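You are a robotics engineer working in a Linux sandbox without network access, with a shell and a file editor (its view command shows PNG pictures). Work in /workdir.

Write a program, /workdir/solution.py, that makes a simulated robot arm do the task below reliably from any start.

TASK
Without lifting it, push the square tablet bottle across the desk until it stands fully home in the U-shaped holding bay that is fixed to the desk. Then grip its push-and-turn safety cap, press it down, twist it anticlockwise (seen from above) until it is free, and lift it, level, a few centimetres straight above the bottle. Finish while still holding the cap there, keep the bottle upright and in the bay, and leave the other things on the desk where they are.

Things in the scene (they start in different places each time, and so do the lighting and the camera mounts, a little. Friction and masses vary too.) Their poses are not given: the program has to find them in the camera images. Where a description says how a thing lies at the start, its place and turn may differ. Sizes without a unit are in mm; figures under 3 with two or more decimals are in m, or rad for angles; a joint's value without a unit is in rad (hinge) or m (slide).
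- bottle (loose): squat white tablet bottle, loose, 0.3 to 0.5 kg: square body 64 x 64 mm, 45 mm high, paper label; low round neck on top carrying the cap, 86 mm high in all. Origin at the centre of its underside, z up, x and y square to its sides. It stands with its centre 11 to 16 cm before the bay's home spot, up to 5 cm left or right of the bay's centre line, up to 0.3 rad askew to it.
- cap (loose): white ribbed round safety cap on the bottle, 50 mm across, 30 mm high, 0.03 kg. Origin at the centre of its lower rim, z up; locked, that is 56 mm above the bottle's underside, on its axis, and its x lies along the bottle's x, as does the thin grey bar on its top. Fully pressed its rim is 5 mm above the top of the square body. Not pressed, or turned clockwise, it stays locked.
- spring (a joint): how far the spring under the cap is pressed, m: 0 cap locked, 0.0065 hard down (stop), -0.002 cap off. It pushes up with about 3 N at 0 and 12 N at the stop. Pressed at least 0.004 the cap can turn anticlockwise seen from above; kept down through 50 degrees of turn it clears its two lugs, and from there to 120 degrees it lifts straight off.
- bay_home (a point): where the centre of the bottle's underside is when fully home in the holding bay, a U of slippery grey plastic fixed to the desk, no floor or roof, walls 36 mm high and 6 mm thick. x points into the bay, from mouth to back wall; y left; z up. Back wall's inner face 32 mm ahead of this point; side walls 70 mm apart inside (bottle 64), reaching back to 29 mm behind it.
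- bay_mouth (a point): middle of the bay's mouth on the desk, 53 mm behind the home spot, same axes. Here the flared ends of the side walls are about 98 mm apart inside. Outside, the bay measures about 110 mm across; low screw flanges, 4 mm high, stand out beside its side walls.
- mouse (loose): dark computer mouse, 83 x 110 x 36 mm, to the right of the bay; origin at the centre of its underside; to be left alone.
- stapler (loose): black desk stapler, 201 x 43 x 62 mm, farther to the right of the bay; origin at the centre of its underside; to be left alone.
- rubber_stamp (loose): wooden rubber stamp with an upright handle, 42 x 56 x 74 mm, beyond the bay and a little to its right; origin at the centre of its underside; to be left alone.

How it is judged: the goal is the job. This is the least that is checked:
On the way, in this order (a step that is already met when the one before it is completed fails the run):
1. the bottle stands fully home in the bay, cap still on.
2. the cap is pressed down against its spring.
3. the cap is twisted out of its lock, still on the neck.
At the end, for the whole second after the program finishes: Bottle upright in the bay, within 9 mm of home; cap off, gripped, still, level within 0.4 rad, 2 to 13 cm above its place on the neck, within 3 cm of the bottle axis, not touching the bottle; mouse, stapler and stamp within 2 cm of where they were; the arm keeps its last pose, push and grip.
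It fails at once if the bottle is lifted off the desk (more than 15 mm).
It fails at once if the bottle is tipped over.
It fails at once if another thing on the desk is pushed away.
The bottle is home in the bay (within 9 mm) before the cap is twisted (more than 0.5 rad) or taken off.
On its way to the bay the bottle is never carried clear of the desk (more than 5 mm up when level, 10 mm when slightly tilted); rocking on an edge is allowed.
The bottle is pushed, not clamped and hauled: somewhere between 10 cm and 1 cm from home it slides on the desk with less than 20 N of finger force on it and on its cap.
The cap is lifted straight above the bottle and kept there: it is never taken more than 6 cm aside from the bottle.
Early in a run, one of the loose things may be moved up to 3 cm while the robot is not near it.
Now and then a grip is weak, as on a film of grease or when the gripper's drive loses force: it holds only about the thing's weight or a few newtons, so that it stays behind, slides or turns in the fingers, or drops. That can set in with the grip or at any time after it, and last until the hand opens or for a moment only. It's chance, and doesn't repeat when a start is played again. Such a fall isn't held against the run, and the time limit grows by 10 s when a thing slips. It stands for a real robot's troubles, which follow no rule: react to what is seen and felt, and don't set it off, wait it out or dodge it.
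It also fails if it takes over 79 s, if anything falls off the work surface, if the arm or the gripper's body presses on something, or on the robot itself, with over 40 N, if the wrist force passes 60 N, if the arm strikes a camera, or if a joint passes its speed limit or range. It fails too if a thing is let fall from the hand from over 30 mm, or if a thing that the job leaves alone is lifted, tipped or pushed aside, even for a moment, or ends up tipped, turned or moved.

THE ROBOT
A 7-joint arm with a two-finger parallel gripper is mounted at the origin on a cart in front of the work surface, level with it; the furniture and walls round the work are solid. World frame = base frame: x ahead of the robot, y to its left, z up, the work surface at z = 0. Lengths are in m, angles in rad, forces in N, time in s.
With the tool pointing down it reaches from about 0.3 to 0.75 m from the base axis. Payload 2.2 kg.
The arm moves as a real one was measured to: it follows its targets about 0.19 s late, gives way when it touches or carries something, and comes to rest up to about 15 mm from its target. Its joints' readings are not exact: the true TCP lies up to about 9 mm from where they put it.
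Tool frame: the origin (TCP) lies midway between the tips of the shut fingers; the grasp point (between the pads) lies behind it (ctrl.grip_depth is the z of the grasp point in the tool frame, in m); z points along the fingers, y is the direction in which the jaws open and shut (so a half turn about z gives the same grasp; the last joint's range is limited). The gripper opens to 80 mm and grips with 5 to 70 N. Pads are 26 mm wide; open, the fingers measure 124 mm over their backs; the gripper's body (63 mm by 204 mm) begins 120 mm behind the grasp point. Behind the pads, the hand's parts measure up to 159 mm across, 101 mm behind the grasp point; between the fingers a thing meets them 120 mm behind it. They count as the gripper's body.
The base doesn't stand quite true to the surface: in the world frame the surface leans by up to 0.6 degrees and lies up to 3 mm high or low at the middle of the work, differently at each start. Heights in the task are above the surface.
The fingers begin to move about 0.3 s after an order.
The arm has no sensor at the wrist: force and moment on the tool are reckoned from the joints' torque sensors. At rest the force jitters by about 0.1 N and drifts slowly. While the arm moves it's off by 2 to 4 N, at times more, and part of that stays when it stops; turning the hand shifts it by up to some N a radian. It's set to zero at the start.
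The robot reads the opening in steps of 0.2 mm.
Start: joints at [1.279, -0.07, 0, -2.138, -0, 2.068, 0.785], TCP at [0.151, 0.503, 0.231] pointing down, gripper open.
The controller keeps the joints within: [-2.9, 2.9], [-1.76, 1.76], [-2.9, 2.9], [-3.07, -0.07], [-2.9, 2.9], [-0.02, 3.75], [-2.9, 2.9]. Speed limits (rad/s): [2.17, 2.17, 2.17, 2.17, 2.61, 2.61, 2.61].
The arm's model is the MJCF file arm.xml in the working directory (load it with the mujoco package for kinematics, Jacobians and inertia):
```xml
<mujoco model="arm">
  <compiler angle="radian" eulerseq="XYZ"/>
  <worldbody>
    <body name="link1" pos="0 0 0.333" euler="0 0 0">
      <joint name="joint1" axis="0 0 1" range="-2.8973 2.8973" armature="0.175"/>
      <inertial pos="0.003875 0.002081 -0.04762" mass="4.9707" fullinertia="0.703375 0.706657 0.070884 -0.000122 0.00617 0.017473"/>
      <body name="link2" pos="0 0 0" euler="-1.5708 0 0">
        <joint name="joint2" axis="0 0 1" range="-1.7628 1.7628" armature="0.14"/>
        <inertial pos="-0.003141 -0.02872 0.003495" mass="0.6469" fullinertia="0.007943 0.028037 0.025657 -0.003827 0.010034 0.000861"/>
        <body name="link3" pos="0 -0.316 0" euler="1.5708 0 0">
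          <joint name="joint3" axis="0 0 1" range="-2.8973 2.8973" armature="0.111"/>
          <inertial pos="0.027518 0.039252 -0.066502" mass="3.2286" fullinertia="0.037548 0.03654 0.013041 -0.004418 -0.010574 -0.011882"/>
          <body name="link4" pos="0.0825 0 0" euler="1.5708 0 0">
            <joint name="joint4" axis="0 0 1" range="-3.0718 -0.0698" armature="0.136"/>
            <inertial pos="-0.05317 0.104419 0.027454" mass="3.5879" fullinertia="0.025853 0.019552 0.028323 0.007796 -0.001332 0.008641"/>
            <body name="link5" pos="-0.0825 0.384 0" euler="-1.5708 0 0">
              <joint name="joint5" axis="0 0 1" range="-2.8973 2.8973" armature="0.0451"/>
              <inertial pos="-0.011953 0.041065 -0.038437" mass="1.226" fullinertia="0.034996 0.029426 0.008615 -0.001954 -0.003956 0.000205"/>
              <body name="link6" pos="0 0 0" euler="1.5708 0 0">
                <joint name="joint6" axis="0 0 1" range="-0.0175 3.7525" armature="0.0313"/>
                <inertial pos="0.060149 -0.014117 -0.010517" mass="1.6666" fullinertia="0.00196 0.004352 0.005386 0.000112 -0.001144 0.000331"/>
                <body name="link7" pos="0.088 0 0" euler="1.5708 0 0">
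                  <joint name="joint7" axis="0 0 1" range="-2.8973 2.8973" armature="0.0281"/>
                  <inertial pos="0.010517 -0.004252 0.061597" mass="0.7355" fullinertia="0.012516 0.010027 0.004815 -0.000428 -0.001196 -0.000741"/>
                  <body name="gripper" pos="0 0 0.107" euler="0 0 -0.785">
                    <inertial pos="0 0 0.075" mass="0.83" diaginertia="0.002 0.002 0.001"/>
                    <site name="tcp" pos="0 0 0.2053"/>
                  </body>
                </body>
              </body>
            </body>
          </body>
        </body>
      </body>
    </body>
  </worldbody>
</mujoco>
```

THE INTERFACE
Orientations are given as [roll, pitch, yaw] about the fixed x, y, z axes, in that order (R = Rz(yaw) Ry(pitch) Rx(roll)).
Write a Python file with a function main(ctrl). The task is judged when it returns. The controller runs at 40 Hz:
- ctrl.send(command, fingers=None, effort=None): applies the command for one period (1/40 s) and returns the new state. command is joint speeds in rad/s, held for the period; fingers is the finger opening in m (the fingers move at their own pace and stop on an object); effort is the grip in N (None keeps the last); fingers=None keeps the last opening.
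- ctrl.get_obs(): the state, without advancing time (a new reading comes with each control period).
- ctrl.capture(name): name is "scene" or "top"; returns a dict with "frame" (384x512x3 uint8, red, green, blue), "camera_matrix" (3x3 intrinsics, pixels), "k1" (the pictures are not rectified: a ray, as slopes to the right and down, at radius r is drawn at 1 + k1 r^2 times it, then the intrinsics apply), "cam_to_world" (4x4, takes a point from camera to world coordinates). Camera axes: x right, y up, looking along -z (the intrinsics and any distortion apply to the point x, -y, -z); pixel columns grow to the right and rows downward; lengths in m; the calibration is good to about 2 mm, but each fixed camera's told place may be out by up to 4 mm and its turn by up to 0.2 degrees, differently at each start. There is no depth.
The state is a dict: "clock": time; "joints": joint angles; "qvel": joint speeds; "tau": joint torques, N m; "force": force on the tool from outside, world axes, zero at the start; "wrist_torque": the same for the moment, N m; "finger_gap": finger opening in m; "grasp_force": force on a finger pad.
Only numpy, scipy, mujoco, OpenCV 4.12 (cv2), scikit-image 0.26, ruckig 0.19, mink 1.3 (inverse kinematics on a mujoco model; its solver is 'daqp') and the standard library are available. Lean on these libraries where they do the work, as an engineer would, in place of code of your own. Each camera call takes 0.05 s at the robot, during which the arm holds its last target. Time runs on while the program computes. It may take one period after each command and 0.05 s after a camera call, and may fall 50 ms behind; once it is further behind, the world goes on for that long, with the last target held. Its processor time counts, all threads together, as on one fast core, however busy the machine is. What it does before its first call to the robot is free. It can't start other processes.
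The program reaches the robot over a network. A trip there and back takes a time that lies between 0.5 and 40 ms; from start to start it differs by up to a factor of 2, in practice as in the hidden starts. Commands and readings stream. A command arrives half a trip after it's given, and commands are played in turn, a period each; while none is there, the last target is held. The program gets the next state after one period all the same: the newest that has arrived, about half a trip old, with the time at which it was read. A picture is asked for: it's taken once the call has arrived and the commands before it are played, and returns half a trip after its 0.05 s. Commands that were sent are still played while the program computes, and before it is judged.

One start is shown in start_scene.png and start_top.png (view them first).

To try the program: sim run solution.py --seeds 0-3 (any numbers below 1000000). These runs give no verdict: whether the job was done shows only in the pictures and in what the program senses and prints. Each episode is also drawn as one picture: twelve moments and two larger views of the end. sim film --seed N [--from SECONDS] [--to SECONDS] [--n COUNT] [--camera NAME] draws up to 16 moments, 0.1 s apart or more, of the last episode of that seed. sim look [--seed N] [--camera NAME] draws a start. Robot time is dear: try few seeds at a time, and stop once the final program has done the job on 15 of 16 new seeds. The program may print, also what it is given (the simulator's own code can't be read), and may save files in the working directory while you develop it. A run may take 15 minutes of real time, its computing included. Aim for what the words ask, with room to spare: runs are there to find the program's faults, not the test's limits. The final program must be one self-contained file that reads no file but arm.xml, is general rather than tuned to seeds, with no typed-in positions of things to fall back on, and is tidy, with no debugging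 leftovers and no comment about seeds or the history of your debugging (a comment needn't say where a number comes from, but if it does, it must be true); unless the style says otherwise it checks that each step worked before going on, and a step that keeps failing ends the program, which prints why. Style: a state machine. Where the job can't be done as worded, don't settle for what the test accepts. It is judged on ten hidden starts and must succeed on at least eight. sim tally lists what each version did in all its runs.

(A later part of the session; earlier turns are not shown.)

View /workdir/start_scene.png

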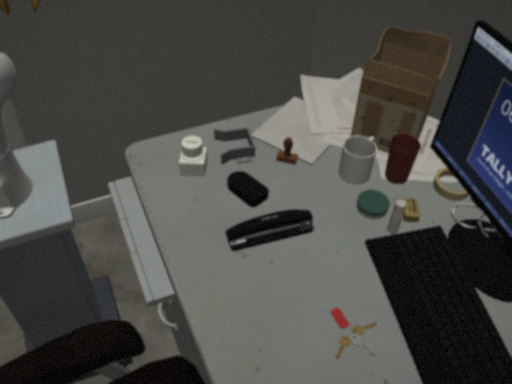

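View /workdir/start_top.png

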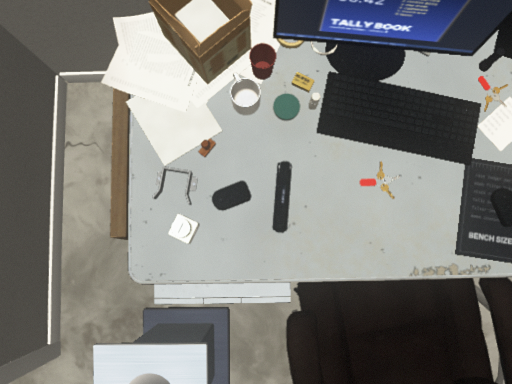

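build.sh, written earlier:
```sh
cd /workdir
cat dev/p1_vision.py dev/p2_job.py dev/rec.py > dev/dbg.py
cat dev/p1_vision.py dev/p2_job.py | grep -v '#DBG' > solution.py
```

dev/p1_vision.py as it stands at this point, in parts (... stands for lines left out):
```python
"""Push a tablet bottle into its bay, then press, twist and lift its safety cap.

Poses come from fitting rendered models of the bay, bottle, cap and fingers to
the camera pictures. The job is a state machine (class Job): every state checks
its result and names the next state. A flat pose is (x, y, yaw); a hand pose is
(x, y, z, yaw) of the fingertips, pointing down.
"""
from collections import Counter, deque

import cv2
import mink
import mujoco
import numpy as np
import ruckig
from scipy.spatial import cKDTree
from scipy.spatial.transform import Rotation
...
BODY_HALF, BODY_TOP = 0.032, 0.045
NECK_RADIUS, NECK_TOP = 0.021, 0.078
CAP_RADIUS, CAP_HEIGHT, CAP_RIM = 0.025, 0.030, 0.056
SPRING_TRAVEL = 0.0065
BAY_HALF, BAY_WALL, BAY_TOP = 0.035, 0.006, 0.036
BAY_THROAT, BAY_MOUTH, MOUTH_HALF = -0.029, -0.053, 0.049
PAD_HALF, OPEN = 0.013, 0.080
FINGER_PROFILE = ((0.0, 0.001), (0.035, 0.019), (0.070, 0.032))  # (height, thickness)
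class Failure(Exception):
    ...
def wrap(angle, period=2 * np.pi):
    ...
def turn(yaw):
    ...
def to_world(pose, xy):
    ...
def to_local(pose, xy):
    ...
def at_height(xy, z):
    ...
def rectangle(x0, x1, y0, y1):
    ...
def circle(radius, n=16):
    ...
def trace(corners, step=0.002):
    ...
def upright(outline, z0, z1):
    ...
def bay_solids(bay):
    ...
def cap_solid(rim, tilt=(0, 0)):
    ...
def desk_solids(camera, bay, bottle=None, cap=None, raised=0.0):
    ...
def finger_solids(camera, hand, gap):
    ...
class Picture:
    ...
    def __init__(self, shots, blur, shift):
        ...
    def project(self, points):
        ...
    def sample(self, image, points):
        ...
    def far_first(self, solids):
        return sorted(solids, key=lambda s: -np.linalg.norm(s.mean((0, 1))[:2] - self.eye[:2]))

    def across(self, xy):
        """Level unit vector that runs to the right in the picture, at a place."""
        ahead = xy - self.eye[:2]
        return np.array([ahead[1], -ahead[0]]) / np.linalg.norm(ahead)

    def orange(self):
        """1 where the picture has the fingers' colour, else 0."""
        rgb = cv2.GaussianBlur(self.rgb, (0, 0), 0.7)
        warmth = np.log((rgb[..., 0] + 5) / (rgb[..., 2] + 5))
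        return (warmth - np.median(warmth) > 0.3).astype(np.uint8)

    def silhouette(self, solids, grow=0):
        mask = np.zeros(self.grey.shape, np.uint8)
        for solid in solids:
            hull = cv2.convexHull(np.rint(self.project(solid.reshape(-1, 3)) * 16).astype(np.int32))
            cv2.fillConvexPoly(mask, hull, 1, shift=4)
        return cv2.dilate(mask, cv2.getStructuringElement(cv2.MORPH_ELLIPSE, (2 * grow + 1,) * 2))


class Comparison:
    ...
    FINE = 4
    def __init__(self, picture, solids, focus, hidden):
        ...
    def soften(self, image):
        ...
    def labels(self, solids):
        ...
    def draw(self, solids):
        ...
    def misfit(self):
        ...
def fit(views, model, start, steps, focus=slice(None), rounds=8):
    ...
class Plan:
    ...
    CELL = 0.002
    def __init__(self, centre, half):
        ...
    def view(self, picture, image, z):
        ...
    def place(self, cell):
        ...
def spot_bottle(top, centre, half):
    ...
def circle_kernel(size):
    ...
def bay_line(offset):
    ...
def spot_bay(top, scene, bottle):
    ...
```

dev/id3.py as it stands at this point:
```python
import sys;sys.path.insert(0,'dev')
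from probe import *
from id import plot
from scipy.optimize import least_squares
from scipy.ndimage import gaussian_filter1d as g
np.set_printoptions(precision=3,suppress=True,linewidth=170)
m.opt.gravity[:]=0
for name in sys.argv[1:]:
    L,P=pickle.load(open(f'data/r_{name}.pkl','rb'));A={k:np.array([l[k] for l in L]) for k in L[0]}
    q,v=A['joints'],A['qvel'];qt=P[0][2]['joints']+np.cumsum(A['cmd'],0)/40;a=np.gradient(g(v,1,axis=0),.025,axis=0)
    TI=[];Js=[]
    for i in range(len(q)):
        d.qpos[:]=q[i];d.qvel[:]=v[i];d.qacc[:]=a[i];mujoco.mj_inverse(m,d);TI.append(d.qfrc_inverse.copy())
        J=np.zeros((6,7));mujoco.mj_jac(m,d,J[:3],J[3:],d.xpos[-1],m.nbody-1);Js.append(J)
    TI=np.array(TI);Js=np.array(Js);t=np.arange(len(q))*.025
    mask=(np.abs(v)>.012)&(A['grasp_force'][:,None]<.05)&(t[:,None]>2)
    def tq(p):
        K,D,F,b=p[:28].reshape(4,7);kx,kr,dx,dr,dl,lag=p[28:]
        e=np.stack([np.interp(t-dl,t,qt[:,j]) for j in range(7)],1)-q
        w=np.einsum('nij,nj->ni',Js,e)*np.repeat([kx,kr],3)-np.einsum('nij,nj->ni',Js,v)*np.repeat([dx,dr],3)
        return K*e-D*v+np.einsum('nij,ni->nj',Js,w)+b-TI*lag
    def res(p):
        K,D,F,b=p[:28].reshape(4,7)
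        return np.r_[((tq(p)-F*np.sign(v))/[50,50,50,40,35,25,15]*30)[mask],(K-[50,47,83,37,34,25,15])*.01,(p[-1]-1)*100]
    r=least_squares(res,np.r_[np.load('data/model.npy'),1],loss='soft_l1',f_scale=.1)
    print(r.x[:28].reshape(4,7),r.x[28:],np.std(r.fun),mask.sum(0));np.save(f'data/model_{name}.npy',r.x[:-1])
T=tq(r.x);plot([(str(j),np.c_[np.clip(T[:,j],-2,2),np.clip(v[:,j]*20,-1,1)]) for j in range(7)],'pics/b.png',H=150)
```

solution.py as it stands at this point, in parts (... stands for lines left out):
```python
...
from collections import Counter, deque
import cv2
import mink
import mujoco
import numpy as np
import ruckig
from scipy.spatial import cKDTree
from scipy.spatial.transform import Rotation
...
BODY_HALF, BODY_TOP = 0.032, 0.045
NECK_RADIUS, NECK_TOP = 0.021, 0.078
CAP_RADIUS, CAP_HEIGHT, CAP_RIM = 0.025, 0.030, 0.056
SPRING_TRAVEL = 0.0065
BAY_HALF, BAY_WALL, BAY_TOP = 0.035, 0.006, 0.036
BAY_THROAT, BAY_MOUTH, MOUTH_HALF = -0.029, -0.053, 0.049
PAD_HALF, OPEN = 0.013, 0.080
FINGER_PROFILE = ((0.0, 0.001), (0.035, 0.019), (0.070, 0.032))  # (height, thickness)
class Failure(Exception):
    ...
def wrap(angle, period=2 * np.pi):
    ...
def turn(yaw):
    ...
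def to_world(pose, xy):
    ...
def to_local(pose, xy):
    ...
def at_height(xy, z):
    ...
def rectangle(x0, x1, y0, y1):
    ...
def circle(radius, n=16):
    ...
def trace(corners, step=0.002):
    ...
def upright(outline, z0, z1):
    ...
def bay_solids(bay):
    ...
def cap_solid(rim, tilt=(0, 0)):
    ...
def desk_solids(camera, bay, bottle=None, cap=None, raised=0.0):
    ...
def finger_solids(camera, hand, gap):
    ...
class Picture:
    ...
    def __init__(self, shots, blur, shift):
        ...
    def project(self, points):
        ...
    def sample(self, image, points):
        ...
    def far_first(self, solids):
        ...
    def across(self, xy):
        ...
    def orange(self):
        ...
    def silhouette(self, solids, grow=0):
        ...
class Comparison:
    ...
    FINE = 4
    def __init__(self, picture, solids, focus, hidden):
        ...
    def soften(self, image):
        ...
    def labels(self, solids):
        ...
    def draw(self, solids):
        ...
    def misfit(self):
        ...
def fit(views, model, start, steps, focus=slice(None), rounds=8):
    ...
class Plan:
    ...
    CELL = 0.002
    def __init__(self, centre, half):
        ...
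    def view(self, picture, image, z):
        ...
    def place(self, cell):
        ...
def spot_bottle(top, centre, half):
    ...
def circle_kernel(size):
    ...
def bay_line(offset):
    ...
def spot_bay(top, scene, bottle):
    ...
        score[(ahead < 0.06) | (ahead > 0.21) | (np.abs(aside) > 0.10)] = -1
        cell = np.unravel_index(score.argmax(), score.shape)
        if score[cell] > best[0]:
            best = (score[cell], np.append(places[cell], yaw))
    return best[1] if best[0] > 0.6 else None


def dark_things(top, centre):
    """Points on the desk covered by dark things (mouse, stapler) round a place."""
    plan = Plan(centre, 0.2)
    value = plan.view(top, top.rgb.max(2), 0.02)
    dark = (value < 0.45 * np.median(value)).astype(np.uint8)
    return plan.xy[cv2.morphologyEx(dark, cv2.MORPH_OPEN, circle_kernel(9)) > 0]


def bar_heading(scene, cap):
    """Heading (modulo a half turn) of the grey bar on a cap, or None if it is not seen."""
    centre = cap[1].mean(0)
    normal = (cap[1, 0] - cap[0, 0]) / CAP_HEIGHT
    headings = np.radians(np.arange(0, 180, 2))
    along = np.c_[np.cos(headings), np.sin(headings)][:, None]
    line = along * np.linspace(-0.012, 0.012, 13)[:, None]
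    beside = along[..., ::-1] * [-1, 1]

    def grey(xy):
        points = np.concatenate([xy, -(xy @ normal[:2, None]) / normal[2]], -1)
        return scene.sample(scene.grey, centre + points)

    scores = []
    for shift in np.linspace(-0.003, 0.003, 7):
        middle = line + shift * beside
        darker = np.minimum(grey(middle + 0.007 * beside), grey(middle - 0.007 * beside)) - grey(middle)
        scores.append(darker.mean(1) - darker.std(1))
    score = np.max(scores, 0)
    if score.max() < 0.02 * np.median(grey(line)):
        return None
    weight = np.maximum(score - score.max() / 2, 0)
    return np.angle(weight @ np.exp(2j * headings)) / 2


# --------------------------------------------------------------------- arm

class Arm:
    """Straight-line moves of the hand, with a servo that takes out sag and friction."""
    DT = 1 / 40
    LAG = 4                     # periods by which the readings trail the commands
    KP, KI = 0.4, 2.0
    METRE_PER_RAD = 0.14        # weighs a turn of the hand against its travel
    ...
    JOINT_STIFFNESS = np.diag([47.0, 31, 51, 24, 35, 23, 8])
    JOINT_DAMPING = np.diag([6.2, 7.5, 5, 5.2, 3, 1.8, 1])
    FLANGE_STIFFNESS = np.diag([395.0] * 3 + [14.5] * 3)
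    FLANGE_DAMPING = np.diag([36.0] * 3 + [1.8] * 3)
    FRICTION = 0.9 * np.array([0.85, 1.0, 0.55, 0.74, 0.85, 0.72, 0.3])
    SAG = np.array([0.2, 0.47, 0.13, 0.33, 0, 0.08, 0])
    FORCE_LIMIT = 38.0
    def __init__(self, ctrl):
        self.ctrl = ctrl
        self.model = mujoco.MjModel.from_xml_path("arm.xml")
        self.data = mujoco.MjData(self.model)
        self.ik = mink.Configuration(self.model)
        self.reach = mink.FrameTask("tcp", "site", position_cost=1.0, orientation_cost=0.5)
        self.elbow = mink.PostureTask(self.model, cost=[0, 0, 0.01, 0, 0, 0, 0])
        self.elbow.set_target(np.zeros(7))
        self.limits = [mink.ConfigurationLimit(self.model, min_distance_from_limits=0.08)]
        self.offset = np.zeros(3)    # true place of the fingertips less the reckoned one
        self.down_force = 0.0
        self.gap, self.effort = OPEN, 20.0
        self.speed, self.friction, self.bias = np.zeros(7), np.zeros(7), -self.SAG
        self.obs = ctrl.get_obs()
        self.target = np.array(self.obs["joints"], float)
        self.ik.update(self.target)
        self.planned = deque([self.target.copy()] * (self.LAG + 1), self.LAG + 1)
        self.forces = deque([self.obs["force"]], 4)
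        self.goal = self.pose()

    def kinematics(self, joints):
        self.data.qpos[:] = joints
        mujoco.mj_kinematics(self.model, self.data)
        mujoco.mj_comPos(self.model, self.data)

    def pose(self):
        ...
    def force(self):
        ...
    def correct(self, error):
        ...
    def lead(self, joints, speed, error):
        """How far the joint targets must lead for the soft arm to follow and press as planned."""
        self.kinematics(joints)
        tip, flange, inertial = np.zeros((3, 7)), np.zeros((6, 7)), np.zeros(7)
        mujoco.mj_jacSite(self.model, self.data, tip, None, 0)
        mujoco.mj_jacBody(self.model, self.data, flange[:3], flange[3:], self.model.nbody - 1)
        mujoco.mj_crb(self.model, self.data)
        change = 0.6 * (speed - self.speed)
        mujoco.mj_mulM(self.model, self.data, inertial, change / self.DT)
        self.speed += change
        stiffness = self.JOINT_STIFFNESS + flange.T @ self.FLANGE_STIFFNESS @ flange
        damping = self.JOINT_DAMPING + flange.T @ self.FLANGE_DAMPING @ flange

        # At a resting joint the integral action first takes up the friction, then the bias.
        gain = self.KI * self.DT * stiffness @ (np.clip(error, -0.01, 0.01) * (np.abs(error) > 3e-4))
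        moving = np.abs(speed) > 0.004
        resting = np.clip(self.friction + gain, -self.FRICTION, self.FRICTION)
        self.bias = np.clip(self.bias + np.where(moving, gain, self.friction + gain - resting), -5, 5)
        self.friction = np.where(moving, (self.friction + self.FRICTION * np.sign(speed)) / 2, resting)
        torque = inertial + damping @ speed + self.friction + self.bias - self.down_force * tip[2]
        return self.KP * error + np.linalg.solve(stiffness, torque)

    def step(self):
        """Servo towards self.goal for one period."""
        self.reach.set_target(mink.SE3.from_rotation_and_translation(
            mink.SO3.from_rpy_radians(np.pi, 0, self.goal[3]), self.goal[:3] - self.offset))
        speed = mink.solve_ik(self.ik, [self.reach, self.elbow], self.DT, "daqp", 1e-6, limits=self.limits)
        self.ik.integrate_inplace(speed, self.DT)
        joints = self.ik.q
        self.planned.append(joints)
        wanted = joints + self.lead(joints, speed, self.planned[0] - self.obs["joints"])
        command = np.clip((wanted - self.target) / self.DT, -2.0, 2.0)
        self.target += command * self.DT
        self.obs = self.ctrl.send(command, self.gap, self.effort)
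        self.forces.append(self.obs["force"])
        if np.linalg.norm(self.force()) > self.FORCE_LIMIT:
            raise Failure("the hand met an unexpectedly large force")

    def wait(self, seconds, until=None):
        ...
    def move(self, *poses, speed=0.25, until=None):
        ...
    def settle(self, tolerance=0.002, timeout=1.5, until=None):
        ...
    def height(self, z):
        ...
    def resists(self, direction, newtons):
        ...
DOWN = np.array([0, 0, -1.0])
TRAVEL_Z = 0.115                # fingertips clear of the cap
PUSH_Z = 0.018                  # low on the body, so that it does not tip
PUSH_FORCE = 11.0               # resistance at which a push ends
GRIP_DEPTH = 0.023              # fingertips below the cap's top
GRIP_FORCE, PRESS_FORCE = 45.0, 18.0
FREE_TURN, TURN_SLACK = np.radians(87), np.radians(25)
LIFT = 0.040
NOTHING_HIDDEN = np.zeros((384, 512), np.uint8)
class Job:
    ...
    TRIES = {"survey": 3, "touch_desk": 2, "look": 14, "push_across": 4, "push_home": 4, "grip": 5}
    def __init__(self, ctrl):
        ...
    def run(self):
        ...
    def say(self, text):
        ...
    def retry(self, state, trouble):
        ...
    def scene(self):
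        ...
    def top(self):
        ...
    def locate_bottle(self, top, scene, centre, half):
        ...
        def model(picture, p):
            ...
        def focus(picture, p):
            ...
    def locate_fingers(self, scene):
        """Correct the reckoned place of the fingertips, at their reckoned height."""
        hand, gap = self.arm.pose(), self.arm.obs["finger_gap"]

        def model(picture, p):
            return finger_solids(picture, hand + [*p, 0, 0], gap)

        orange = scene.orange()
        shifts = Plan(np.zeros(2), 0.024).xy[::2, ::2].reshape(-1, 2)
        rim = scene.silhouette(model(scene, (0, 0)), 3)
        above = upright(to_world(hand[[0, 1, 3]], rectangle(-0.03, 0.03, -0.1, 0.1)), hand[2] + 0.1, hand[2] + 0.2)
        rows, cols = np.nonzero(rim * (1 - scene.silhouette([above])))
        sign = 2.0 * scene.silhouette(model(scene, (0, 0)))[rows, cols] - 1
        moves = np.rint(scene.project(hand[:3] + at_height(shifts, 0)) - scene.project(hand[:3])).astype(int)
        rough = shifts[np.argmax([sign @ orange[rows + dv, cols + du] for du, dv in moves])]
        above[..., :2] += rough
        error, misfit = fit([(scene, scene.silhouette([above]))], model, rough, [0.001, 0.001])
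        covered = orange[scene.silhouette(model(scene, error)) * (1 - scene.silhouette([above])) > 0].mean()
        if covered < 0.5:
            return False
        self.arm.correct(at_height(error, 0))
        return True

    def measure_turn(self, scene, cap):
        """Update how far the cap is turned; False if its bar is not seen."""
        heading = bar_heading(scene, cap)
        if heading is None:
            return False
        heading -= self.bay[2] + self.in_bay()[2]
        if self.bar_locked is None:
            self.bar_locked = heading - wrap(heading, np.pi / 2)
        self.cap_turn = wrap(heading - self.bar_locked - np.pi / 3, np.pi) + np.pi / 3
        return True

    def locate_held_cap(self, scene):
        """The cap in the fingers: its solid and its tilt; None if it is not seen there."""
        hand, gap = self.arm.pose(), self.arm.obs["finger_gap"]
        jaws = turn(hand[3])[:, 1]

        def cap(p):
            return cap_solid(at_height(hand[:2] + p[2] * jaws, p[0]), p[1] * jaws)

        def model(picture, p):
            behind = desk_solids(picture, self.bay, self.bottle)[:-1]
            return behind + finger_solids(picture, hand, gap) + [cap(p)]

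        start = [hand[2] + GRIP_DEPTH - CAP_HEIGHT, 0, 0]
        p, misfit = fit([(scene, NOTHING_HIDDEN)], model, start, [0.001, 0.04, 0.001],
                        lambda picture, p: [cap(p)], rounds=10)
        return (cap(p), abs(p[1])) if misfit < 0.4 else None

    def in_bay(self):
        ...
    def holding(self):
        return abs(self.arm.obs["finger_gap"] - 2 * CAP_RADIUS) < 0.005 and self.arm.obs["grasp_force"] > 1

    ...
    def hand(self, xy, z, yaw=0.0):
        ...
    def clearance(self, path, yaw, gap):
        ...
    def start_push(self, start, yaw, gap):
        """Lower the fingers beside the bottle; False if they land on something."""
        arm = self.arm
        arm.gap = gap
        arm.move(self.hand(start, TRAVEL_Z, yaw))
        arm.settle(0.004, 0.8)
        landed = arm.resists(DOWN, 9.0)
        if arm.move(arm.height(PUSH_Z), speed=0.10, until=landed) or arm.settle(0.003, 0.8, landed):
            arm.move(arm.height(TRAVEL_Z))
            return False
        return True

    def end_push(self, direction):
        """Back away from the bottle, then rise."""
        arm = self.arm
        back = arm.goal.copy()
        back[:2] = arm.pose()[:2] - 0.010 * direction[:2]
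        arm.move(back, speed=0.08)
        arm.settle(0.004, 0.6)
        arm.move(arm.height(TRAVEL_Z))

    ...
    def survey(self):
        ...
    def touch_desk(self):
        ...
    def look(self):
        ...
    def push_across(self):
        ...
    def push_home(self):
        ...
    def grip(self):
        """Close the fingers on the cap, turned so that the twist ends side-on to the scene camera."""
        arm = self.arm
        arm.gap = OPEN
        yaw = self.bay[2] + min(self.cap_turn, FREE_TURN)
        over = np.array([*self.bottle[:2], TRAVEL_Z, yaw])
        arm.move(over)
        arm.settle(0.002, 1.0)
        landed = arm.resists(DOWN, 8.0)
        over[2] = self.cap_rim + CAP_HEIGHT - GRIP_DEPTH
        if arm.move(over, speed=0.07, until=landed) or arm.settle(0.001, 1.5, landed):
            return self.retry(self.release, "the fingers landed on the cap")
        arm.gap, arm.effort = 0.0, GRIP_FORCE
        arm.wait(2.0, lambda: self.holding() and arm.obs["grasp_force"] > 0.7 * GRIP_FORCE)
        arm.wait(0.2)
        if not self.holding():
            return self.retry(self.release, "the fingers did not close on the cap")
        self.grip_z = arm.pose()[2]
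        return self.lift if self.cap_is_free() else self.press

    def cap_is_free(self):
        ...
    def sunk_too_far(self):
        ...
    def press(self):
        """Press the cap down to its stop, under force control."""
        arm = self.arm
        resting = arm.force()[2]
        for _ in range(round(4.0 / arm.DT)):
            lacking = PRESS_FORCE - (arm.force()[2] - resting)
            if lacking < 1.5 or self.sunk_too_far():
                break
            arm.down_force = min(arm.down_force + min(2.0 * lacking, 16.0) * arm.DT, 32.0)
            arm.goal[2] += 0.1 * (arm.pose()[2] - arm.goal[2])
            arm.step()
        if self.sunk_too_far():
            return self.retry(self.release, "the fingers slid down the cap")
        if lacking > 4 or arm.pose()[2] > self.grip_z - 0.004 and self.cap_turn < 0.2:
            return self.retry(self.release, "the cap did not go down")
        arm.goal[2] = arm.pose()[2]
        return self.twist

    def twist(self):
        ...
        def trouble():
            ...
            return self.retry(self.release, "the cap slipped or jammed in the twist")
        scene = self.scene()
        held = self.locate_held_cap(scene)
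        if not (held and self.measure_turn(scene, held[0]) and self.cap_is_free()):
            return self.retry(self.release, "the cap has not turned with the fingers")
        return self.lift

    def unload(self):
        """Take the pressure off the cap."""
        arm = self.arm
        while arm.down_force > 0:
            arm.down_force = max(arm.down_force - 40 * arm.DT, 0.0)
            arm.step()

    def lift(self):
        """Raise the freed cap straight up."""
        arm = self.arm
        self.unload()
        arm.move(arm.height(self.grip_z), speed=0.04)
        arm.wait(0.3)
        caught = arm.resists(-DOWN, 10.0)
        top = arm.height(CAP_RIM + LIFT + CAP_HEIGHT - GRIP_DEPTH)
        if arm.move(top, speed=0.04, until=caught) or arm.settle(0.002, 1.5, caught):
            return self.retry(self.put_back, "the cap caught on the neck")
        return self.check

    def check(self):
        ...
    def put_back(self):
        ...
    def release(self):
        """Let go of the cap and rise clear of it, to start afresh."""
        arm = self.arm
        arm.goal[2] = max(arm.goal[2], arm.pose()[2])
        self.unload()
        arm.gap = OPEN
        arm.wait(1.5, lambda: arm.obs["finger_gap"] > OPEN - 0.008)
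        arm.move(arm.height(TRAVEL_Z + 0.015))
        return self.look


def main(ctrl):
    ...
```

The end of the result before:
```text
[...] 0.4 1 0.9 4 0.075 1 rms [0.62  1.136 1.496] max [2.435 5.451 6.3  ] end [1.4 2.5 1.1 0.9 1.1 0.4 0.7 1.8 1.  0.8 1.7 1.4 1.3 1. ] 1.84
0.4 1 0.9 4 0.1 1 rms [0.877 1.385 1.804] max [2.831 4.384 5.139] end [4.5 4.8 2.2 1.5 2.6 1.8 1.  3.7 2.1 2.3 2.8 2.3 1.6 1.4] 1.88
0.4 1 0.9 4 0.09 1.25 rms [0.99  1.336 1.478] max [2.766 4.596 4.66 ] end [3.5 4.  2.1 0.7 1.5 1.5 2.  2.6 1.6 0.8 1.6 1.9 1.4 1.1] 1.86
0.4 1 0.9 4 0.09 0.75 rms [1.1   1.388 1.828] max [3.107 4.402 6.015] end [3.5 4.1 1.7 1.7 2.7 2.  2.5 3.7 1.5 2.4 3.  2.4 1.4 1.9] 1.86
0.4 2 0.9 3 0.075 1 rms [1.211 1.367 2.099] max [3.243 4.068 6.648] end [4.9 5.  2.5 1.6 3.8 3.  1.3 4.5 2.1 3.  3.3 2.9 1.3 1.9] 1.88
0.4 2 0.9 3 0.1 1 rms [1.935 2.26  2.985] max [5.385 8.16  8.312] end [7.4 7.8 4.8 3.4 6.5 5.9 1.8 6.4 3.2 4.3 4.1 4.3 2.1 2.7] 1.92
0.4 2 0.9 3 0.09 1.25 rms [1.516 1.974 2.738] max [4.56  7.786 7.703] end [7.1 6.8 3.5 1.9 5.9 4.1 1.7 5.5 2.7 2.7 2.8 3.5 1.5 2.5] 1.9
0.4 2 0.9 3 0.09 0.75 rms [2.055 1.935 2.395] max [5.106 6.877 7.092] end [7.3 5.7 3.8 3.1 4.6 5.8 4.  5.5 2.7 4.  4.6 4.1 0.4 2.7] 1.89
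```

```bash
cd /workdir; python - <<'E'
def sub(s,a,b,n=1):
    assert s.count(a)>=1,a
    return s.replace(a,b)
def between(s,a,b,new):
    i=s.index(a);j=s.index(b,i);return s[:i]+new+s[j:]
v=open('dev/p1_vision.py').read()
v=between(v,'    def orange','    def silhouette','''    def warmth(self):
        """A copy that shows only how orange things are, so that all greys look alike."""
        red, blue = self.rgb[..., 0], self.rgb[..., 2]
        other = copy(self)
        other.grey = red - blue * np.median((red + 1) / (blue + 1))
        other.rgb = np.dstack([other.grey] * 3)
        return other

''')
v=sub(v,'from collections import Counter, deque\n','from collections import Counter, deque\nfrom copy import copy\n')
open('dev/p1_vision.py','w').write(v)
s=open('dev/p2_job.py').read()
s=sub(s,'def dark_things','''def find_fingers(scene, hand, gap):
    """Level shift from a reckoned hand pose to where the fingers are seen, or None."""
    picture = scene.warmth()

    def model(_, shift):
        return finger_solids(picture, hand + [*shift, 0, 0], gap)

    # The fingers go on above the modelled part, so the picture is not used there.
    upper = upright(to_world(hand[[0, 1, 3]], rectangle(-0.03, 0.03, -0.1, 0.1)),
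                    hand[2] + 0.1, hand[2] + 0.2)
    solids = model(picture, (0, 0))
    rows, cols = np.nonzero(picture.silhouette(solids, 4) > picture.silhouette([upper]))
    inside = picture.silhouette(solids)[rows, cols] > 0
    shifts = Plan(np.zeros(2), 0.028).xy.reshape(-1, 2)
    moves = np.rint(picture.project(hand[:3] + at_height(shifts, 0)) - picture.project(hand[:3]))
    seen = picture.grey[rows + moves[:, 1:].astype(int), cols + moves[:, :1].astype(int)]
    contrast = seen[:, inside].mean(1) - seen[:, ~inside].mean(1)
    if contrast.max() < 10:
        return None
    rough = shifts[contrast.argmax()]
    upper[..., :2] += rough
    shift, misfit = fit([(picture, picture.silhouette([upper]))], model, rough, [0.001, 0.001])
    print(f"           fingers rough {rough.round(4)} {shift.round(4)} misfit {misfit:.2f} contrast {contrast.max():.0f}")  #DBG
    return shift if misfit < 0.5 else None


def dark_things''')
s=between(s,'        hand, gap = self.arm.pose(), self.arm.obs["finger_gap"]\n\n        def model(picture, p):\n            return finger','    def measure_turn','''        shift = find_fingers(scene, self.arm.pose(), self.arm.obs["finger_gap"])
        if shift is not None:
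            self.arm.correct(at_height(shift, 0))
        return shift is not None

''')
s=sub(s,'LAG = 4 ','LAG = 5 ');s=sub(s,'KP, KI = 0.4, 2.0','KP, KI = 0.4, 1.5')
s=sub(s,'''        wanted = joints + self.lead(joints, speed, self.planned[0] - self.obs["joints"])
''','''        error = (self.planned[0] + self.planned[1]) / 2 - self.obs["joints"]
        self.pressing += np.clip(self.down_force - self.pressing, -1.0, 0.5)
        wanted = joints + self.lead(joints, speed, 0 * error if self.yielding else error)
''')
s=sub(s,'self.bias - self.down_force * tip[2]','self.bias - self.pressing * tip[2]')
s=between(s,'        self.down_force = 0.0\n','    def kinematics','''        self.down_force = self.pressing = 0.0    # as asked for, and as ramped so far
        self.gap, self.effort = OPEN, 20.0
        self.obs = ctrl.get_obs()
        self.target = np.array(self.obs["joints"], float)
        self.forces = deque([self.obs["force"]], 4)
        self.relax()

    def relax(self, yielding=False):
        """Take the present pose as the goal. A yielding arm does not fight being pushed off it."""
        self.yielding = yielding
        self.ik.update(np.array(self.obs["joints"], float))
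        self.planned = deque([self.ik.q] * (self.LAG + 1), self.LAG + 1)
        self.speed, self.friction, self.bias = np.zeros(7), np.zeros(7), -self.SAG
        self.goal = self.pose()

''')
s=sub(s,'''        back = arm.goal.copy()
        back[:2] = arm.pose()[:2] - 0.010 * direction[:2]
        arm.move(back, speed=0.08)
        arm.settle(0.004, 0.6)
''','''        arm.relax()
        arm.move(arm.goal - np.append(0.009 * direction, 0), speed=0.08)
        arm.wait(0.1)
''')
s=sub(s,'''        self.say(f"  touch {height:.4f}")  #DBG
''','''        self.say(f"  touch {height:.4f}")  #DBG
        arm.relax()
''')
s=sub(s,'''        arm.wait(2.0, lambda: self.holding() and arm.obs["grasp_force"] > 0.7 * GRIP_FORCE)
        arm.wait(0.2)
''','''        arm.yielding = True
        arm.wait(1.5, lambda: self.holding() and arm.obs["grasp_force"] > 0.7 * GRIP_FORCE)
        arm.wait(0.2)
        self.say(f"  grip moved {(arm.pose() - arm.goal).round(4)} gap {arm.obs['finger_gap']}")  #DBG
        arm.relax(yielding=True)
''')
s=between(s,'        for _ in range(round(4.0 / arm.DT))','        self.say(f"  pressed','''        arm.down_force = PRESS_FORCE
        arm.move(arm.height(self.grip_z - SPRING_TRAVEL), speed=0.012, until=self.sunk_too_far)
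        arm.wait(0.4, self.sunk_too_far)
        for _ in range(round(2.5 / arm.DT)):
            lacking = PRESS_FORCE - (arm.force()[2] - resting)
            if lacking < 1.5 or self.sunk_too_far():
                break
            arm.down_force = min(arm.down_force + 2.5 * lacking * arm.DT, 30.0)
            arm.step()
''')
s=sub(s,'        arm.goal[2] = arm.pose()[2]\n        return self.twist','        return self.twist')
s=between(s,'    def unload','    def lift','')
s=sub(s,'''        self.unload()
        arm.move(arm.height(self.grip_z), speed=0.04)
        arm.wait(0.3)
''','''        arm.down_force = 0.0
        arm.move(arm.height(self.grip_z + 0.002), speed=0.02)
        arm.wait(0.3)
''')
s=sub(s,'''        if arm.move(top, speed=0.04, until=caught) or arm.settle(0.002, 1.5, caught):
            return self.retry(self.put_back, "the cap caught on the neck")
''','''        if arm.move(top, speed=0.04, until=caught):
            return self.retry(self.put_back, "the cap caught on the neck")
        arm.yielding = False
        arm.settle(0.003, 1.0)
''')
s=sub(s,'''        arm.goal[2] = max(arm.goal[2], arm.pose()[2])
        self.unload()
''','''        arm.down_force = 0.0
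        arm.relax(yielding=True)
''')
s=sub(s,'''OPEN - 0.008)
''','''OPEN - 0.008)
        arm.relax()
''')
s=sub(s,'''        arm = self.arm
        arm.move(arm.height(self.grip_z), speed=0.03''','''        arm = self.arm
        arm.yielding = True
        arm.move(arm.height(self.grip_z), speed=0.03''')
open('dev/p2_job.py','w').write(s)
E
sh dev/build.sh
cat > dev/t5.py <<'E'
import sys,pickle;sys.path.insert(0,'dev')
from dbg import *
np.set_printoptions(precision=4,suppress=True)
for name in sys.argv[1:]:
    L,P=pickle.load(open(f'data/r_{name}.pkl','rb'));zo=P[-1][-1][2]
    for a,b in zip(P,P[1:]):
        n,s,o,hand,bay,bo,off=a
        if n==b[0]=='scene' and bay is not None:
            sc=Picture([s,b[1]],1.,0);hand=hand+[0,0,zo-off[2],0];r=find_fingers(sc,hand,o['finger_gap'])
            print(o['clock'],hand,o['finger_gap'],None if r is None else r+off[:2])
E
python dev/t5.py 0139 4732
```

```text
           fingers rough [-0.     0.016] [0.0004 0.0184] misfit 0.21 contrast 42
4.1083 [ 0.5205 -0.1764  0.1229  1.34  ] 0.000464 [0.0004 0.0184]
           fingers rough [0.002 0.012] [0.0013 0.0092] misfit 0.12 contrast 26
10.7667 [ 0.3991  0.0284  0.1158 -0.2534] 0.039904 [-0.0024  0.0165]
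           fingers rough [-0.     0.004] [0.0011 0.0015] misfit 0.12 contrast 25
20.6083 [ 0.3876 -0.0077  0.115  -0.2513] 0.039904 [-0.0024  0.0163]
           fingers rough [0.002 0.002] [0.001 0.002] misfit 0.11 contrast 25
32.7583 [ 0.5132 -0.0401  0.1134 -0.2381] 0.039904 [-0.0021  0.0178]
           fingers rough [0.002 0.002] [0.0009 0.0021] misfit 0.17 contrast 13
32.7583 [ 0.5132 -0.0401  0.1134 -0.2381] 0.039904 [-0.0021  0.0178]
           fingers rough [0.01  0.014] [0.0061 0.0091] misfit 0.13 contrast 25
35.25 [ 0.5254 -0.1798  0.1139 -0.2263] 0.08004 [0.0008 0.0167]
           fingers rough [ 0.026 -0.006] [0.0297 0.0057] misfit 0.26 contrast 12
35.25 [ 0.5254 -0.1798  0.1139 -0.2263] 0.08004 [0.0244 0.0134]
           fingers rough [0.006 0.008] [0.005  0.0085] misfit 0.17 contrast 38
42.1333 [ 0.5217 -0.1788  0.0569  1.3523] 0.047328 [-0.0004  0.0162]
           fingers rough [0.008 0.018] [0.0061 0.0116] misfit 0.31 contrast 25
42.1333 [ 0.5217 -0.1788  0.0569  1.3523] 0.047328 [0.0008 0.0192]
           fingers rough [0.006 0.008] [0.0053 0.0092] misfit 0.18 contrast 38
46.1167 [ 0.5231 -0.1767  0.1039  1.3294] 0.047328 [-0.0001  0.0169]
           fingers rough [0.006 0.008] [0.0052 0.0091] misfit 0.18 contrast 38
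46.1167 [ 0.5231 -0.1767  0.1039  1.3294] 0.047328 [-0.0001  0.0168]
           fingers rough [-0.002  0.006] [-0.0016  0.0085] misfit 0.16 contrast 52
4.0 [ 0.542  -0.1294  0.1266  1.5405] 0.000464 [-0.0016  0.0085]
           fingers rough [-0.     0.008] [0.0003 0.0045] misfit 0.15 contrast 32
10.7417 [ 0.397  -0.0277  0.1157 -0.0472] 0.039904 [-0.0034  0.0072]
           fingers rough [0.004 0.024] [0.0013 0.0047] misfit 0.16 contrast 33
20.9583 [ 0.4065  0.0125  0.1151 -0.049 ] 0.039904 [-0.0025  0.0102]
           fingers rough [0.002 0.008] [0.0024 0.0033] misfit 0.11 contrast 37
33.1167 [ 0.5355  0.0079  0.1132 -0.0346] 0.039904 [-0.0016  0.0085]
           fingers rough [0.004 0.006] [0.0026 0.0032] misfit 0.22 contrast 15
33.1167 [ 0.5355  0.0079  0.1132 -0.0346] 0.039904 [-0.0014  0.0085]
           fingers rough [0.004 0.006] [0.0027 0.0028] misfit 0.13 contrast 40
35.1583 [ 0.5467 -0.1318  0.1144 -0.0049] 0.08004 [0.     0.0092]
           fingers rough [0.004 0.006] [0.0041 0.0026] misfit 0.38 contrast 20
35.1583 [ 0.5467 -0.1318  0.1144 -0.0049] 0.08004 [0.0014 0.0091]
           fingers rough [ 0.004 -0.   ] [0.0016 0.0027] misfit 0.17 contrast 45
41.9 [ 0.5448 -0.1318  0.0566  1.5484] 0.047328 [-0.001   0.0092]
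           fingers rough [0.014 0.024] [0.0102 0.0219] misfit 0.42 contrast 30
41.9 [ 0.5448 -0.1318  0.0566  1.5484] 0.047328 [0.0075 0.0284]
           fingers rough [0.002 0.002] [0.001  0.0031] misfit 0.18 contrast 45
44.9583 [ 0.5457 -0.1324  0.1045  1.5356] 0.047328 [-0.0016  0.0096]
           fingers rough [0.002 0.002] [0.0009 0.0033] misfit 0.18 contrast 45
44.9583 [ 0.5457 -0.1324  0.1045  1.5356] 0.047328 [-0.0017  0.0098]
```

```bash
cd /workdir; cat > dev/ed.py <<'E'
def sub(s,a,b):
    assert s.count(a)==1,(s.count(a),a)
    return s.replace(a,b)
def between(s,a,b,new):
    i=s.index(a);j=s.index(b,i);return s[:i]+new+s[j:]
E
python - <<'E'
import sys;sys.path.insert(0,'dev')
from ed import *
s=open('dev/p2_job.py').read()
s=between(s,'    contrast = seen','    rough = shifts','''    level = np.percentile(seen, 90) / 2
    seen = np.clip(seen / max(level, 6), 0, 1)
    contrast = seen[:, inside].mean(1) - seen[:, ~inside].mean(1)
    if contrast.max() < 0.3:
        return None
''')
s=sub(s,'model, rough, [0.001, 0.001])','model, rough, [0.001, 0.001], rounds=12)')
s=sub(s,'contrast.max():.0f','contrast.max():.2f')
s=sub(s,'''        arm.settle(0.002, 1.0)
        self.scene()  #DBG
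''','''        arm.settle(0.003, 0.6)
        if not self.locate_fingers(self.scene()):
            return self.retry(self.look, "the fingers are not seen")
''')
s=sub(s,'CAP_RADIUS) < 0.005 and','CAP_RADIUS) < 0.006 and')
open('dev/p2_job.py','w').write(s)
E
sh dev/build.sh; sed -i "s/if n==b\[0\]=='scene' and/if n==b[0]=='scene' and o is b[2] and/" dev/t5.py; python dev/t5.py 0139 4732 | grep rough;  time sim run dev/dbg.py --seeds 2-5
```

```text
           fingers rough [-0.002  0.012] [0.0003 0.0182] misfit 0.20 contrast 0.79
           fingers rough [-0.     0.008] [0.0012 0.0093] misfit 0.12 contrast 0.87
           fingers rough [-0.    -0.002] [0.0011 0.0013] misfit 0.11 contrast 0.87
           fingers rough [-0.    -0.002] [0.0009 0.002 ] misfit 0.11 contrast 0.85
           fingers rough [0.006 0.008] [0.0056 0.0084] misfit 0.11 contrast 0.80
           fingers rough [0.004 0.004] [0.0046 0.0081] misfit 0.17 contrast 0.78
           fingers rough [0.004 0.002] [0.005  0.0088] misfit 0.18 contrast 0.77
           fingers rough [-0.004  0.002] [-0.0016  0.0085] misfit 0.16 contrast 0.84
           fingers rough [-0.     0.004] [0.     0.0044] misfit 0.14 contrast 0.84
           fingers rough [-0.    -0.002] [0.0001 0.0013] misfit 0.13 contrast 0.85
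           fingers rough [0.002 0.002] [0.0024 0.0031] misfit 0.11 contrast 0.84
           fingers rough [-0.    -0.002] [0.0025 0.0025] misfit 0.11 contrast 0.83
           fingers rough [ 0.002 -0.002] [0.0015 0.0028] misfit 0.17 contrast 0.76
           fingers rough [-0.    -0.002] [0.0008 0.0029] misfit 0.16 contrast 0.77
seed 2: ran (40.59 s, 0.53 s of it while the program computed)
  peaks (forces smoothed over 0.04 s; joint_speed as a share of its limit): {'wrist_N': 22.72, 'joint_speed': 0.7}
  printed:
      0.0 s  survey
      0.0 s    bottle [ 0.5032 -0.0628  0.6362  0.0564] top [ 0.5087 -0.0662  0.6152] misfit 0.18
      0.0 s    bay [ 0.5901 -0.1624 -0.6954] rough [ 0.5932 -0.1668 -0.6616] misfit 0.12
      0.0 s  touch_desk
               fingers rough [-0.008  0.006] [-0.0035  0.0127] misfit 0.20 contrast 0.84
      7.3 s    touch 0.0022
      8.5 s  look
               fingers rough [-0.004 -0.   ] [-0.0034  0.0014] misfit 0.14 contrast 0.85
     10.6 s    bottle [ 0.5032 -0.0629  0.6353  0.0565] top [ 0.5031 -0.0628  0.6181] misfit 0.18
     10.6 s    bottle 131 mm before home, 21 mm left, -0.24 rad askew
     10.6 s  push_across
     10.6 s    room 0.0080 gap 0.03 full 0.0426
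     17.1 s  look
               fingers rough [-0.    -0.002] [ 0.0003 -0.0003] misfit 0.14 contrast 0.84
     18.8 s    bottle [ 0.492  -0.0862  0.8934  0.0559] top [ 0.4922 -0.0863  0.8723] misfit 0.19
     18.8 s    bottle 124 mm before home, -4 mm left, 0.02 rad askew
     18.8 s  push_home
     26.2 s    stopped [-0.0013 -0.0013] force [-11.5   4.8   5.2]
     27.9 s  look
               fingers rough [-0.    -0.002] [0.0008 0.0011] misfit 0.14 contrast 0.82
     29.1 s    bottle [ 0.5914 -0.1631  0.8878  0.0569] top [ 0.5913 -0.1617  0.8813] misfit 0.13
     29.1 s    bottle -1 mm before home, 0 mm left, 0.01 rad askew
     29.1 s    turn -2
     29.1 s  grip
               fingers rough [ 0.002 -0.002] [0.002  0.0011] misfit 0.17 contrast 0.80
     33.1 s    grip moved [ 0.0006  0.0005 -0.0004  0.0012] gap 0.047328
     33.1 s  press
     34.2 s    pressed 0.0072 force [-2.4 -1.2 18.5] rest 0.2 cmd 18.0
     34.2 s  twist
     36.5 s    held [ 0.0441 -0.0735 -0.0002] expected 0.0495 misfit 0.16
     36.5 s    turn 91
     36.5 s  lift
     38.9 s  check
     38.9 s    held [ 0.0893 -0.0774  0.0005] expected 0.0956 misfit 0.16
     39.1 s  done: the bottle is home and its cap is held above it
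    data/r_0634.pkl
seed 3: ran (52.63 s, 0.57 s of it while the program computed)
  peaks (forces smoothed over 0.04 s; joint_speed as a share of its limit): {'wrist_N': 10.47, 'joint_speed': 0.58}
  printed:
      0.0 s  survey
      0.0 s    bottle [ 0.4481 -0.1151  1.0006  0.0559] top [ 0.4502 -0.1127  0.9849] misfit 0.18
      0.0 s    bay [ 0.592  -0.1616 -0.3857] rough [ 0.5901 -0.1631 -0.3416] misfit 0.11
      0.0 s  touch_desk
               fingers rough [-0.006 -0.002] [-0.0031  0.0072] misfit 0.20 contrast 0.79
      7.0 s    touch 0.0004
      8.2 s  look
               fingers rough [-0.004 -0.004] [-0.003 -0.005] misfit 0.15 contrast 0.86
     10.3 s    bottle [ 0.4481 -0.1151  0.9982  0.0559] top [ 0.4482 -0.1154  0.984 ] misfit 0.18
     10.3 s    bottle 151 mm before home, -11 mm left, -0.19 rad askew
     10.3 s  push_home
     18.3 s    stopped [ 0.0001 -0.0006] force [-9.3  1.1  3.6]
     19.9 s  look
               fingers rough [-0.002 -0.006] [ 0.0006 -0.0007] misfit 0.11 contrast 0.85
     21.2 s    bottle [ 0.5908 -0.1633  1.2006  0.0577] top [ 0.5908 -0.164   1.1916] misfit 0.13
     21.2 s    bottle 0 mm before home, -2 mm left, 0.02 rad askew
     21.2 s    turn 1
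     21.2 s  grip
               fingers rough [-0.    -0.002] [-0.0004  0.0037] misfit 0.14 contrast 0.79
     25.2 s    grip moved [ 0.0003  0.0007 -0.0004  0.0014] gap 0.047328
     25.2 s  press
     25.7 s    pressed 0.0148 force [ 0.3 -2.6  0.1] rest -0.4 cmd 18.0
     25.7 s    trouble: the fingers slid down the cap
     25.7 s  release
     27.3 s  look
               fingers rough [-0.    -0.002] [ 0.0006 -0.0031] misfit 0.11 contrast 0.86
     28.6 s    bottle [ 0.5891 -0.1676  1.1996  0.0581] top [ 0.589  -0.1678  1.1884] misfit 0.13
     28.6 s    bottle 0 mm before home, -7 mm left, 0.01 rad askew
     28.6 s  push_home
     33.1 s    stopped [ 0.0013 -0.0034] force [-9.5 -2.4  1.7]
     34.7 s  look
               fingers rough [-0.    -0.002] [-0.0004 -0.0012] misfit 0.12 contrast 0.87
     36.0 s    bottle [ 0.5892 -0.1675  1.1991  0.058 ] top [ 0.5891 -0.1679  1.1898] misfit 0.13
     36.0 s    bottle 0 mm before home, -7 mm left, 0.01 rad askew
     36.0 s  push_home
     40.5 s    stopped [ 0.0014 -0.0029] force [-9.9 -3.6  2.2]
     42.1 s  look
               fingers rough [0.002 0.002] [0.0008 0.0024] misfit 0.10 contrast 0.86
     43.4 s    bottle [ 0.5892 -0.1676  1.2004  0.058 ] top [ 0.5891 -0.1679  1.1863] misfit 0.13
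     43.4 s    bottle 0 mm before home, -7 mm left, 0.02 rad askew
     43.4 s  push_home
     47.9 s    stopped [ 0.0013 -0.0035] force [-8.8 -3.5  0.9]
     49.5 s  look
               fingers rough [-0.002 -0.006] [-0.0004 -0.0018] misfit 0.10 contrast 0.86
     50.8 s    bottle [ 0.5892 -0.1675  1.2011  0.0579] top [ 0.5891 -0.1679  1.1863] misfit 0.13
     50.8 s    bottle 0 mm before home, -7 mm left, 0.02 rad askew
    giving up push_home was tried 4 times; last trouble: the bottle is not home
    data/r_1017.pkl
seed 4: ran (31.65 s, 0.26 s of it while the program computed)
  peaks (forces smoothed over 0.04 s; joint_speed as a share of its limit): {'wrist_N': 18.97, 'joint_speed': 0.61}
  printed:
      0.0 s  survey
      0.0 s    bottle [ 0.408  -0.1113  1.0031  0.0574] top [ 0.4096 -0.1087  0.9937] misfit 0.13
      0.0 s    bay [ 0.5341 -0.1463 -0.3817] rough [ 0.534  -0.1473 -0.3416] misfit 0.11
      0.0 s  touch_desk
               fingers rough [-0.01 -0.  ] [-0.0065  0.008 ] misfit 0.23 contrast 0.80
      6.7 s    touch 0.0046
      7.9 s  look
               fingers rough [-0.002 -0.   ] [-0.0022  0.0022] misfit 0.18 contrast 0.59
      9.9 s    bottle [ 0.408  -0.1114  1.0058  0.0575] top [ 0.4082 -0.1113  0.9905] misfit 0.13
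      9.9 s    bottle 130 mm before home, -15 mm left, -0.18 rad askew
      9.9 s  push_home
     17.4 s    stopped [-0.001  -0.0007] force [-8.1  9.6  3.7]
     19.1 s  look
               fingers rough [ 0.002 -0.002] [ 0.0021 -0.0012] misfit 0.15 contrast 0.53
     20.4 s    bottle [ 0.5339 -0.1502  1.1974  0.0584] top [ 0.5336 -0.1493  1.1907] misfit 0.10
     20.4 s    bottle -1 mm before home, -4 mm left, 0.01 rad askew
     20.4 s    turn -2
     20.4 s  grip
               fingers rough [-0.     0.002] [0.0026 0.0022] misfit 0.16 contrast 0.80
     24.2 s    grip moved [ 0.0019  0.004  -0.0003  0.0068] gap 0.047328
     24.2 s  press
     25.3 s    pressed 0.0071 force [ 2.1  6.6 19.9] rest 1.9 cmd 18.0
     25.3 s  twist
     27.6 s    held [ 0.0467 -0.0462  0.0016] expected 0.0511 misfit 0.12
     27.6 s    turn 92
     27.6 s  lift
     29.9 s  check
     29.9 s    held [ 0.0915 -0.0641  0.0022] expected 0.0957 misfit 0.13
     30.2 s  done: the bottle is home and its cap is held above it
    data/r_6116.pkl
seed 5: ran (59.59 s, 0.57 s of it while the program computed)
  peaks (forces smoothed over 0.04 s; joint_speed as a share of its limit): {'wrist_N': 20.59, 'joint_speed': 0.69}
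  printed:
      0.0 s  survey
      0.0 s    bottle [0.4184 0.0069 0.9657 0.058 ] top [0.4225 0.0085 0.9432] misfit 0.15
      0.0 s    bay [ 0.5666 -0.0317 -0.356 ] rough [ 0.5664 -0.0351 -0.3416] misfit 0.15
      0.0 s  touch_desk
               fingers rough [-0.01  -0.006] [-0.0064  0.0068] misfit 0.22 contrast 0.68
      6.6 s    touch 0.0033
      7.7 s  look
               fingers rough [-0.004 -0.   ] [-0.0023  0.0012] misfit 0.18 contrast 0.54
      9.8 s    bottle [0.4183 0.0067 0.9652 0.0581] top [0.4183 0.0067 0.9427] misfit 0.15
      9.8 s    bottle 152 mm before home, -16 mm left, -0.25 rad askew
      9.8 s  push_home
     18.0 s    stopped [-0.0012 -0.0007] force [-6.1  1.8  2.3]
     19.6 s  look
               fingers rough [-0.    -0.002] [ 0.0027 -0.0006] misfit 0.17 contrast 0.44
     20.9 s    bottle [ 0.5656 -0.0353  1.2178  0.0594] top [ 0.5656 -0.0344  1.2131] misfit 0.11
     20.9 s    bottle -0 mm before home, -4 mm left, 0.00 rad askew
     20.9 s    turn 2
     20.9 s  grip
               fingers rough [0.002 0.002] [0.0014 0.0058] misfit 0.21 contrast 0.64
     24.8 s    grip moved [ 0.0021  0.0057 -0.0002  0.0094] gap 0.047328
     24.8 s  press
     25.9 s    pressed 0.0071 force [ 3.  -2.9 19.8] rest 0.4 cmd 18.0
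     25.9 s  twist
     28.1 s    held [ 0.0445 -0.0568 -0.0002] expected 0.0522 misfit 0.13
     28.1 s    turn 87
     28.1 s  lift
     30.4 s  check
     30.4 s    held [ 0.0877 -0.0679  0.0004] expected 0.0956 misfit 0.11
     30.7 s    trouble: the cap has slid or tilted in the fingers
     30.7 s  put_back
     32.4 s  release
     34.0 s  look
               fingers rough [-0.004 -0.01 ] [-0.0008 -0.0049] misfit 0.17 contrast 0.47
     35.8 s    bottle [ 0.5638 -0.0399  1.2169  0.0611] top [ 0.5637 -0.0386  1.2201] misfit 0.10
     35.8 s    bottle -0 mm before home, -9 mm left, 0.00 rad askew
     35.8 s  push_home
     40.2 s    stopped [ 0.0019 -0.0048] force [-4.5 -4.5  4. ]
     41.9 s  look
               fingers rough [-0.004 -0.004] [-0.0004 -0.0014] misfit 0.17 contrast 0.45
     43.2 s    bottle [ 0.5642 -0.0396  1.2165  0.0609] top [ 0.5639 -0.0389  1.2097] misfit 0.10
     43.2 s    bottle -0 mm before home, -8 mm left, 0.00 rad askew
     43.2 s  push_home
     47.6 s    stopped [ 0.0021 -0.0042] force [-3.6 -3.5  3.5]
     49.2 s  look
               fingers rough [-0.004 -0.   ] [0.0003 0.0011] misfit 0.16 contrast 0.45
     50.5 s    bottle [ 0.5641 -0.0397  1.217   0.0611] top [ 0.564  -0.0389  1.2121] misfit 0.10
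     50.5 s    bottle -0 mm before home, -8 mm left, 0.00 rad askew
     50.5 s  push_home
     55.0 s    stopped [ 0.002  -0.0046] force [-4.8 -3.4  5.4]
     56.6 s  look
               fingers rough [-0.004 -0.004] [-0.0005 -0.0012] misfit 0.18 contrast 0.45
     57.9 s    bottle [ 0.5641 -0.0397  1.2166  0.0609] top [ 0.564  -0.0389  1.2122] misfit 0.10
     57.9 s    bottle -0 mm before home, -8 mm left, 0.00 rad askew
    giving up push_home was tried 4 times; last trouble: the bottle is not home
    data/r_5213.pkl
seed 2 drawn, picture: /workdir/pics/film_16_2.png
seed 3 drawn, picture: /workdir/pics/film_16_3.png
seed 4 drawn, picture: /workdir/pics/film_16_4.png
seed 5 drawn, picture: /workdir/pics/film_16_5.png
4 run

real	3m39.200s
user	0m0.067s
sys	0m0.030s
```

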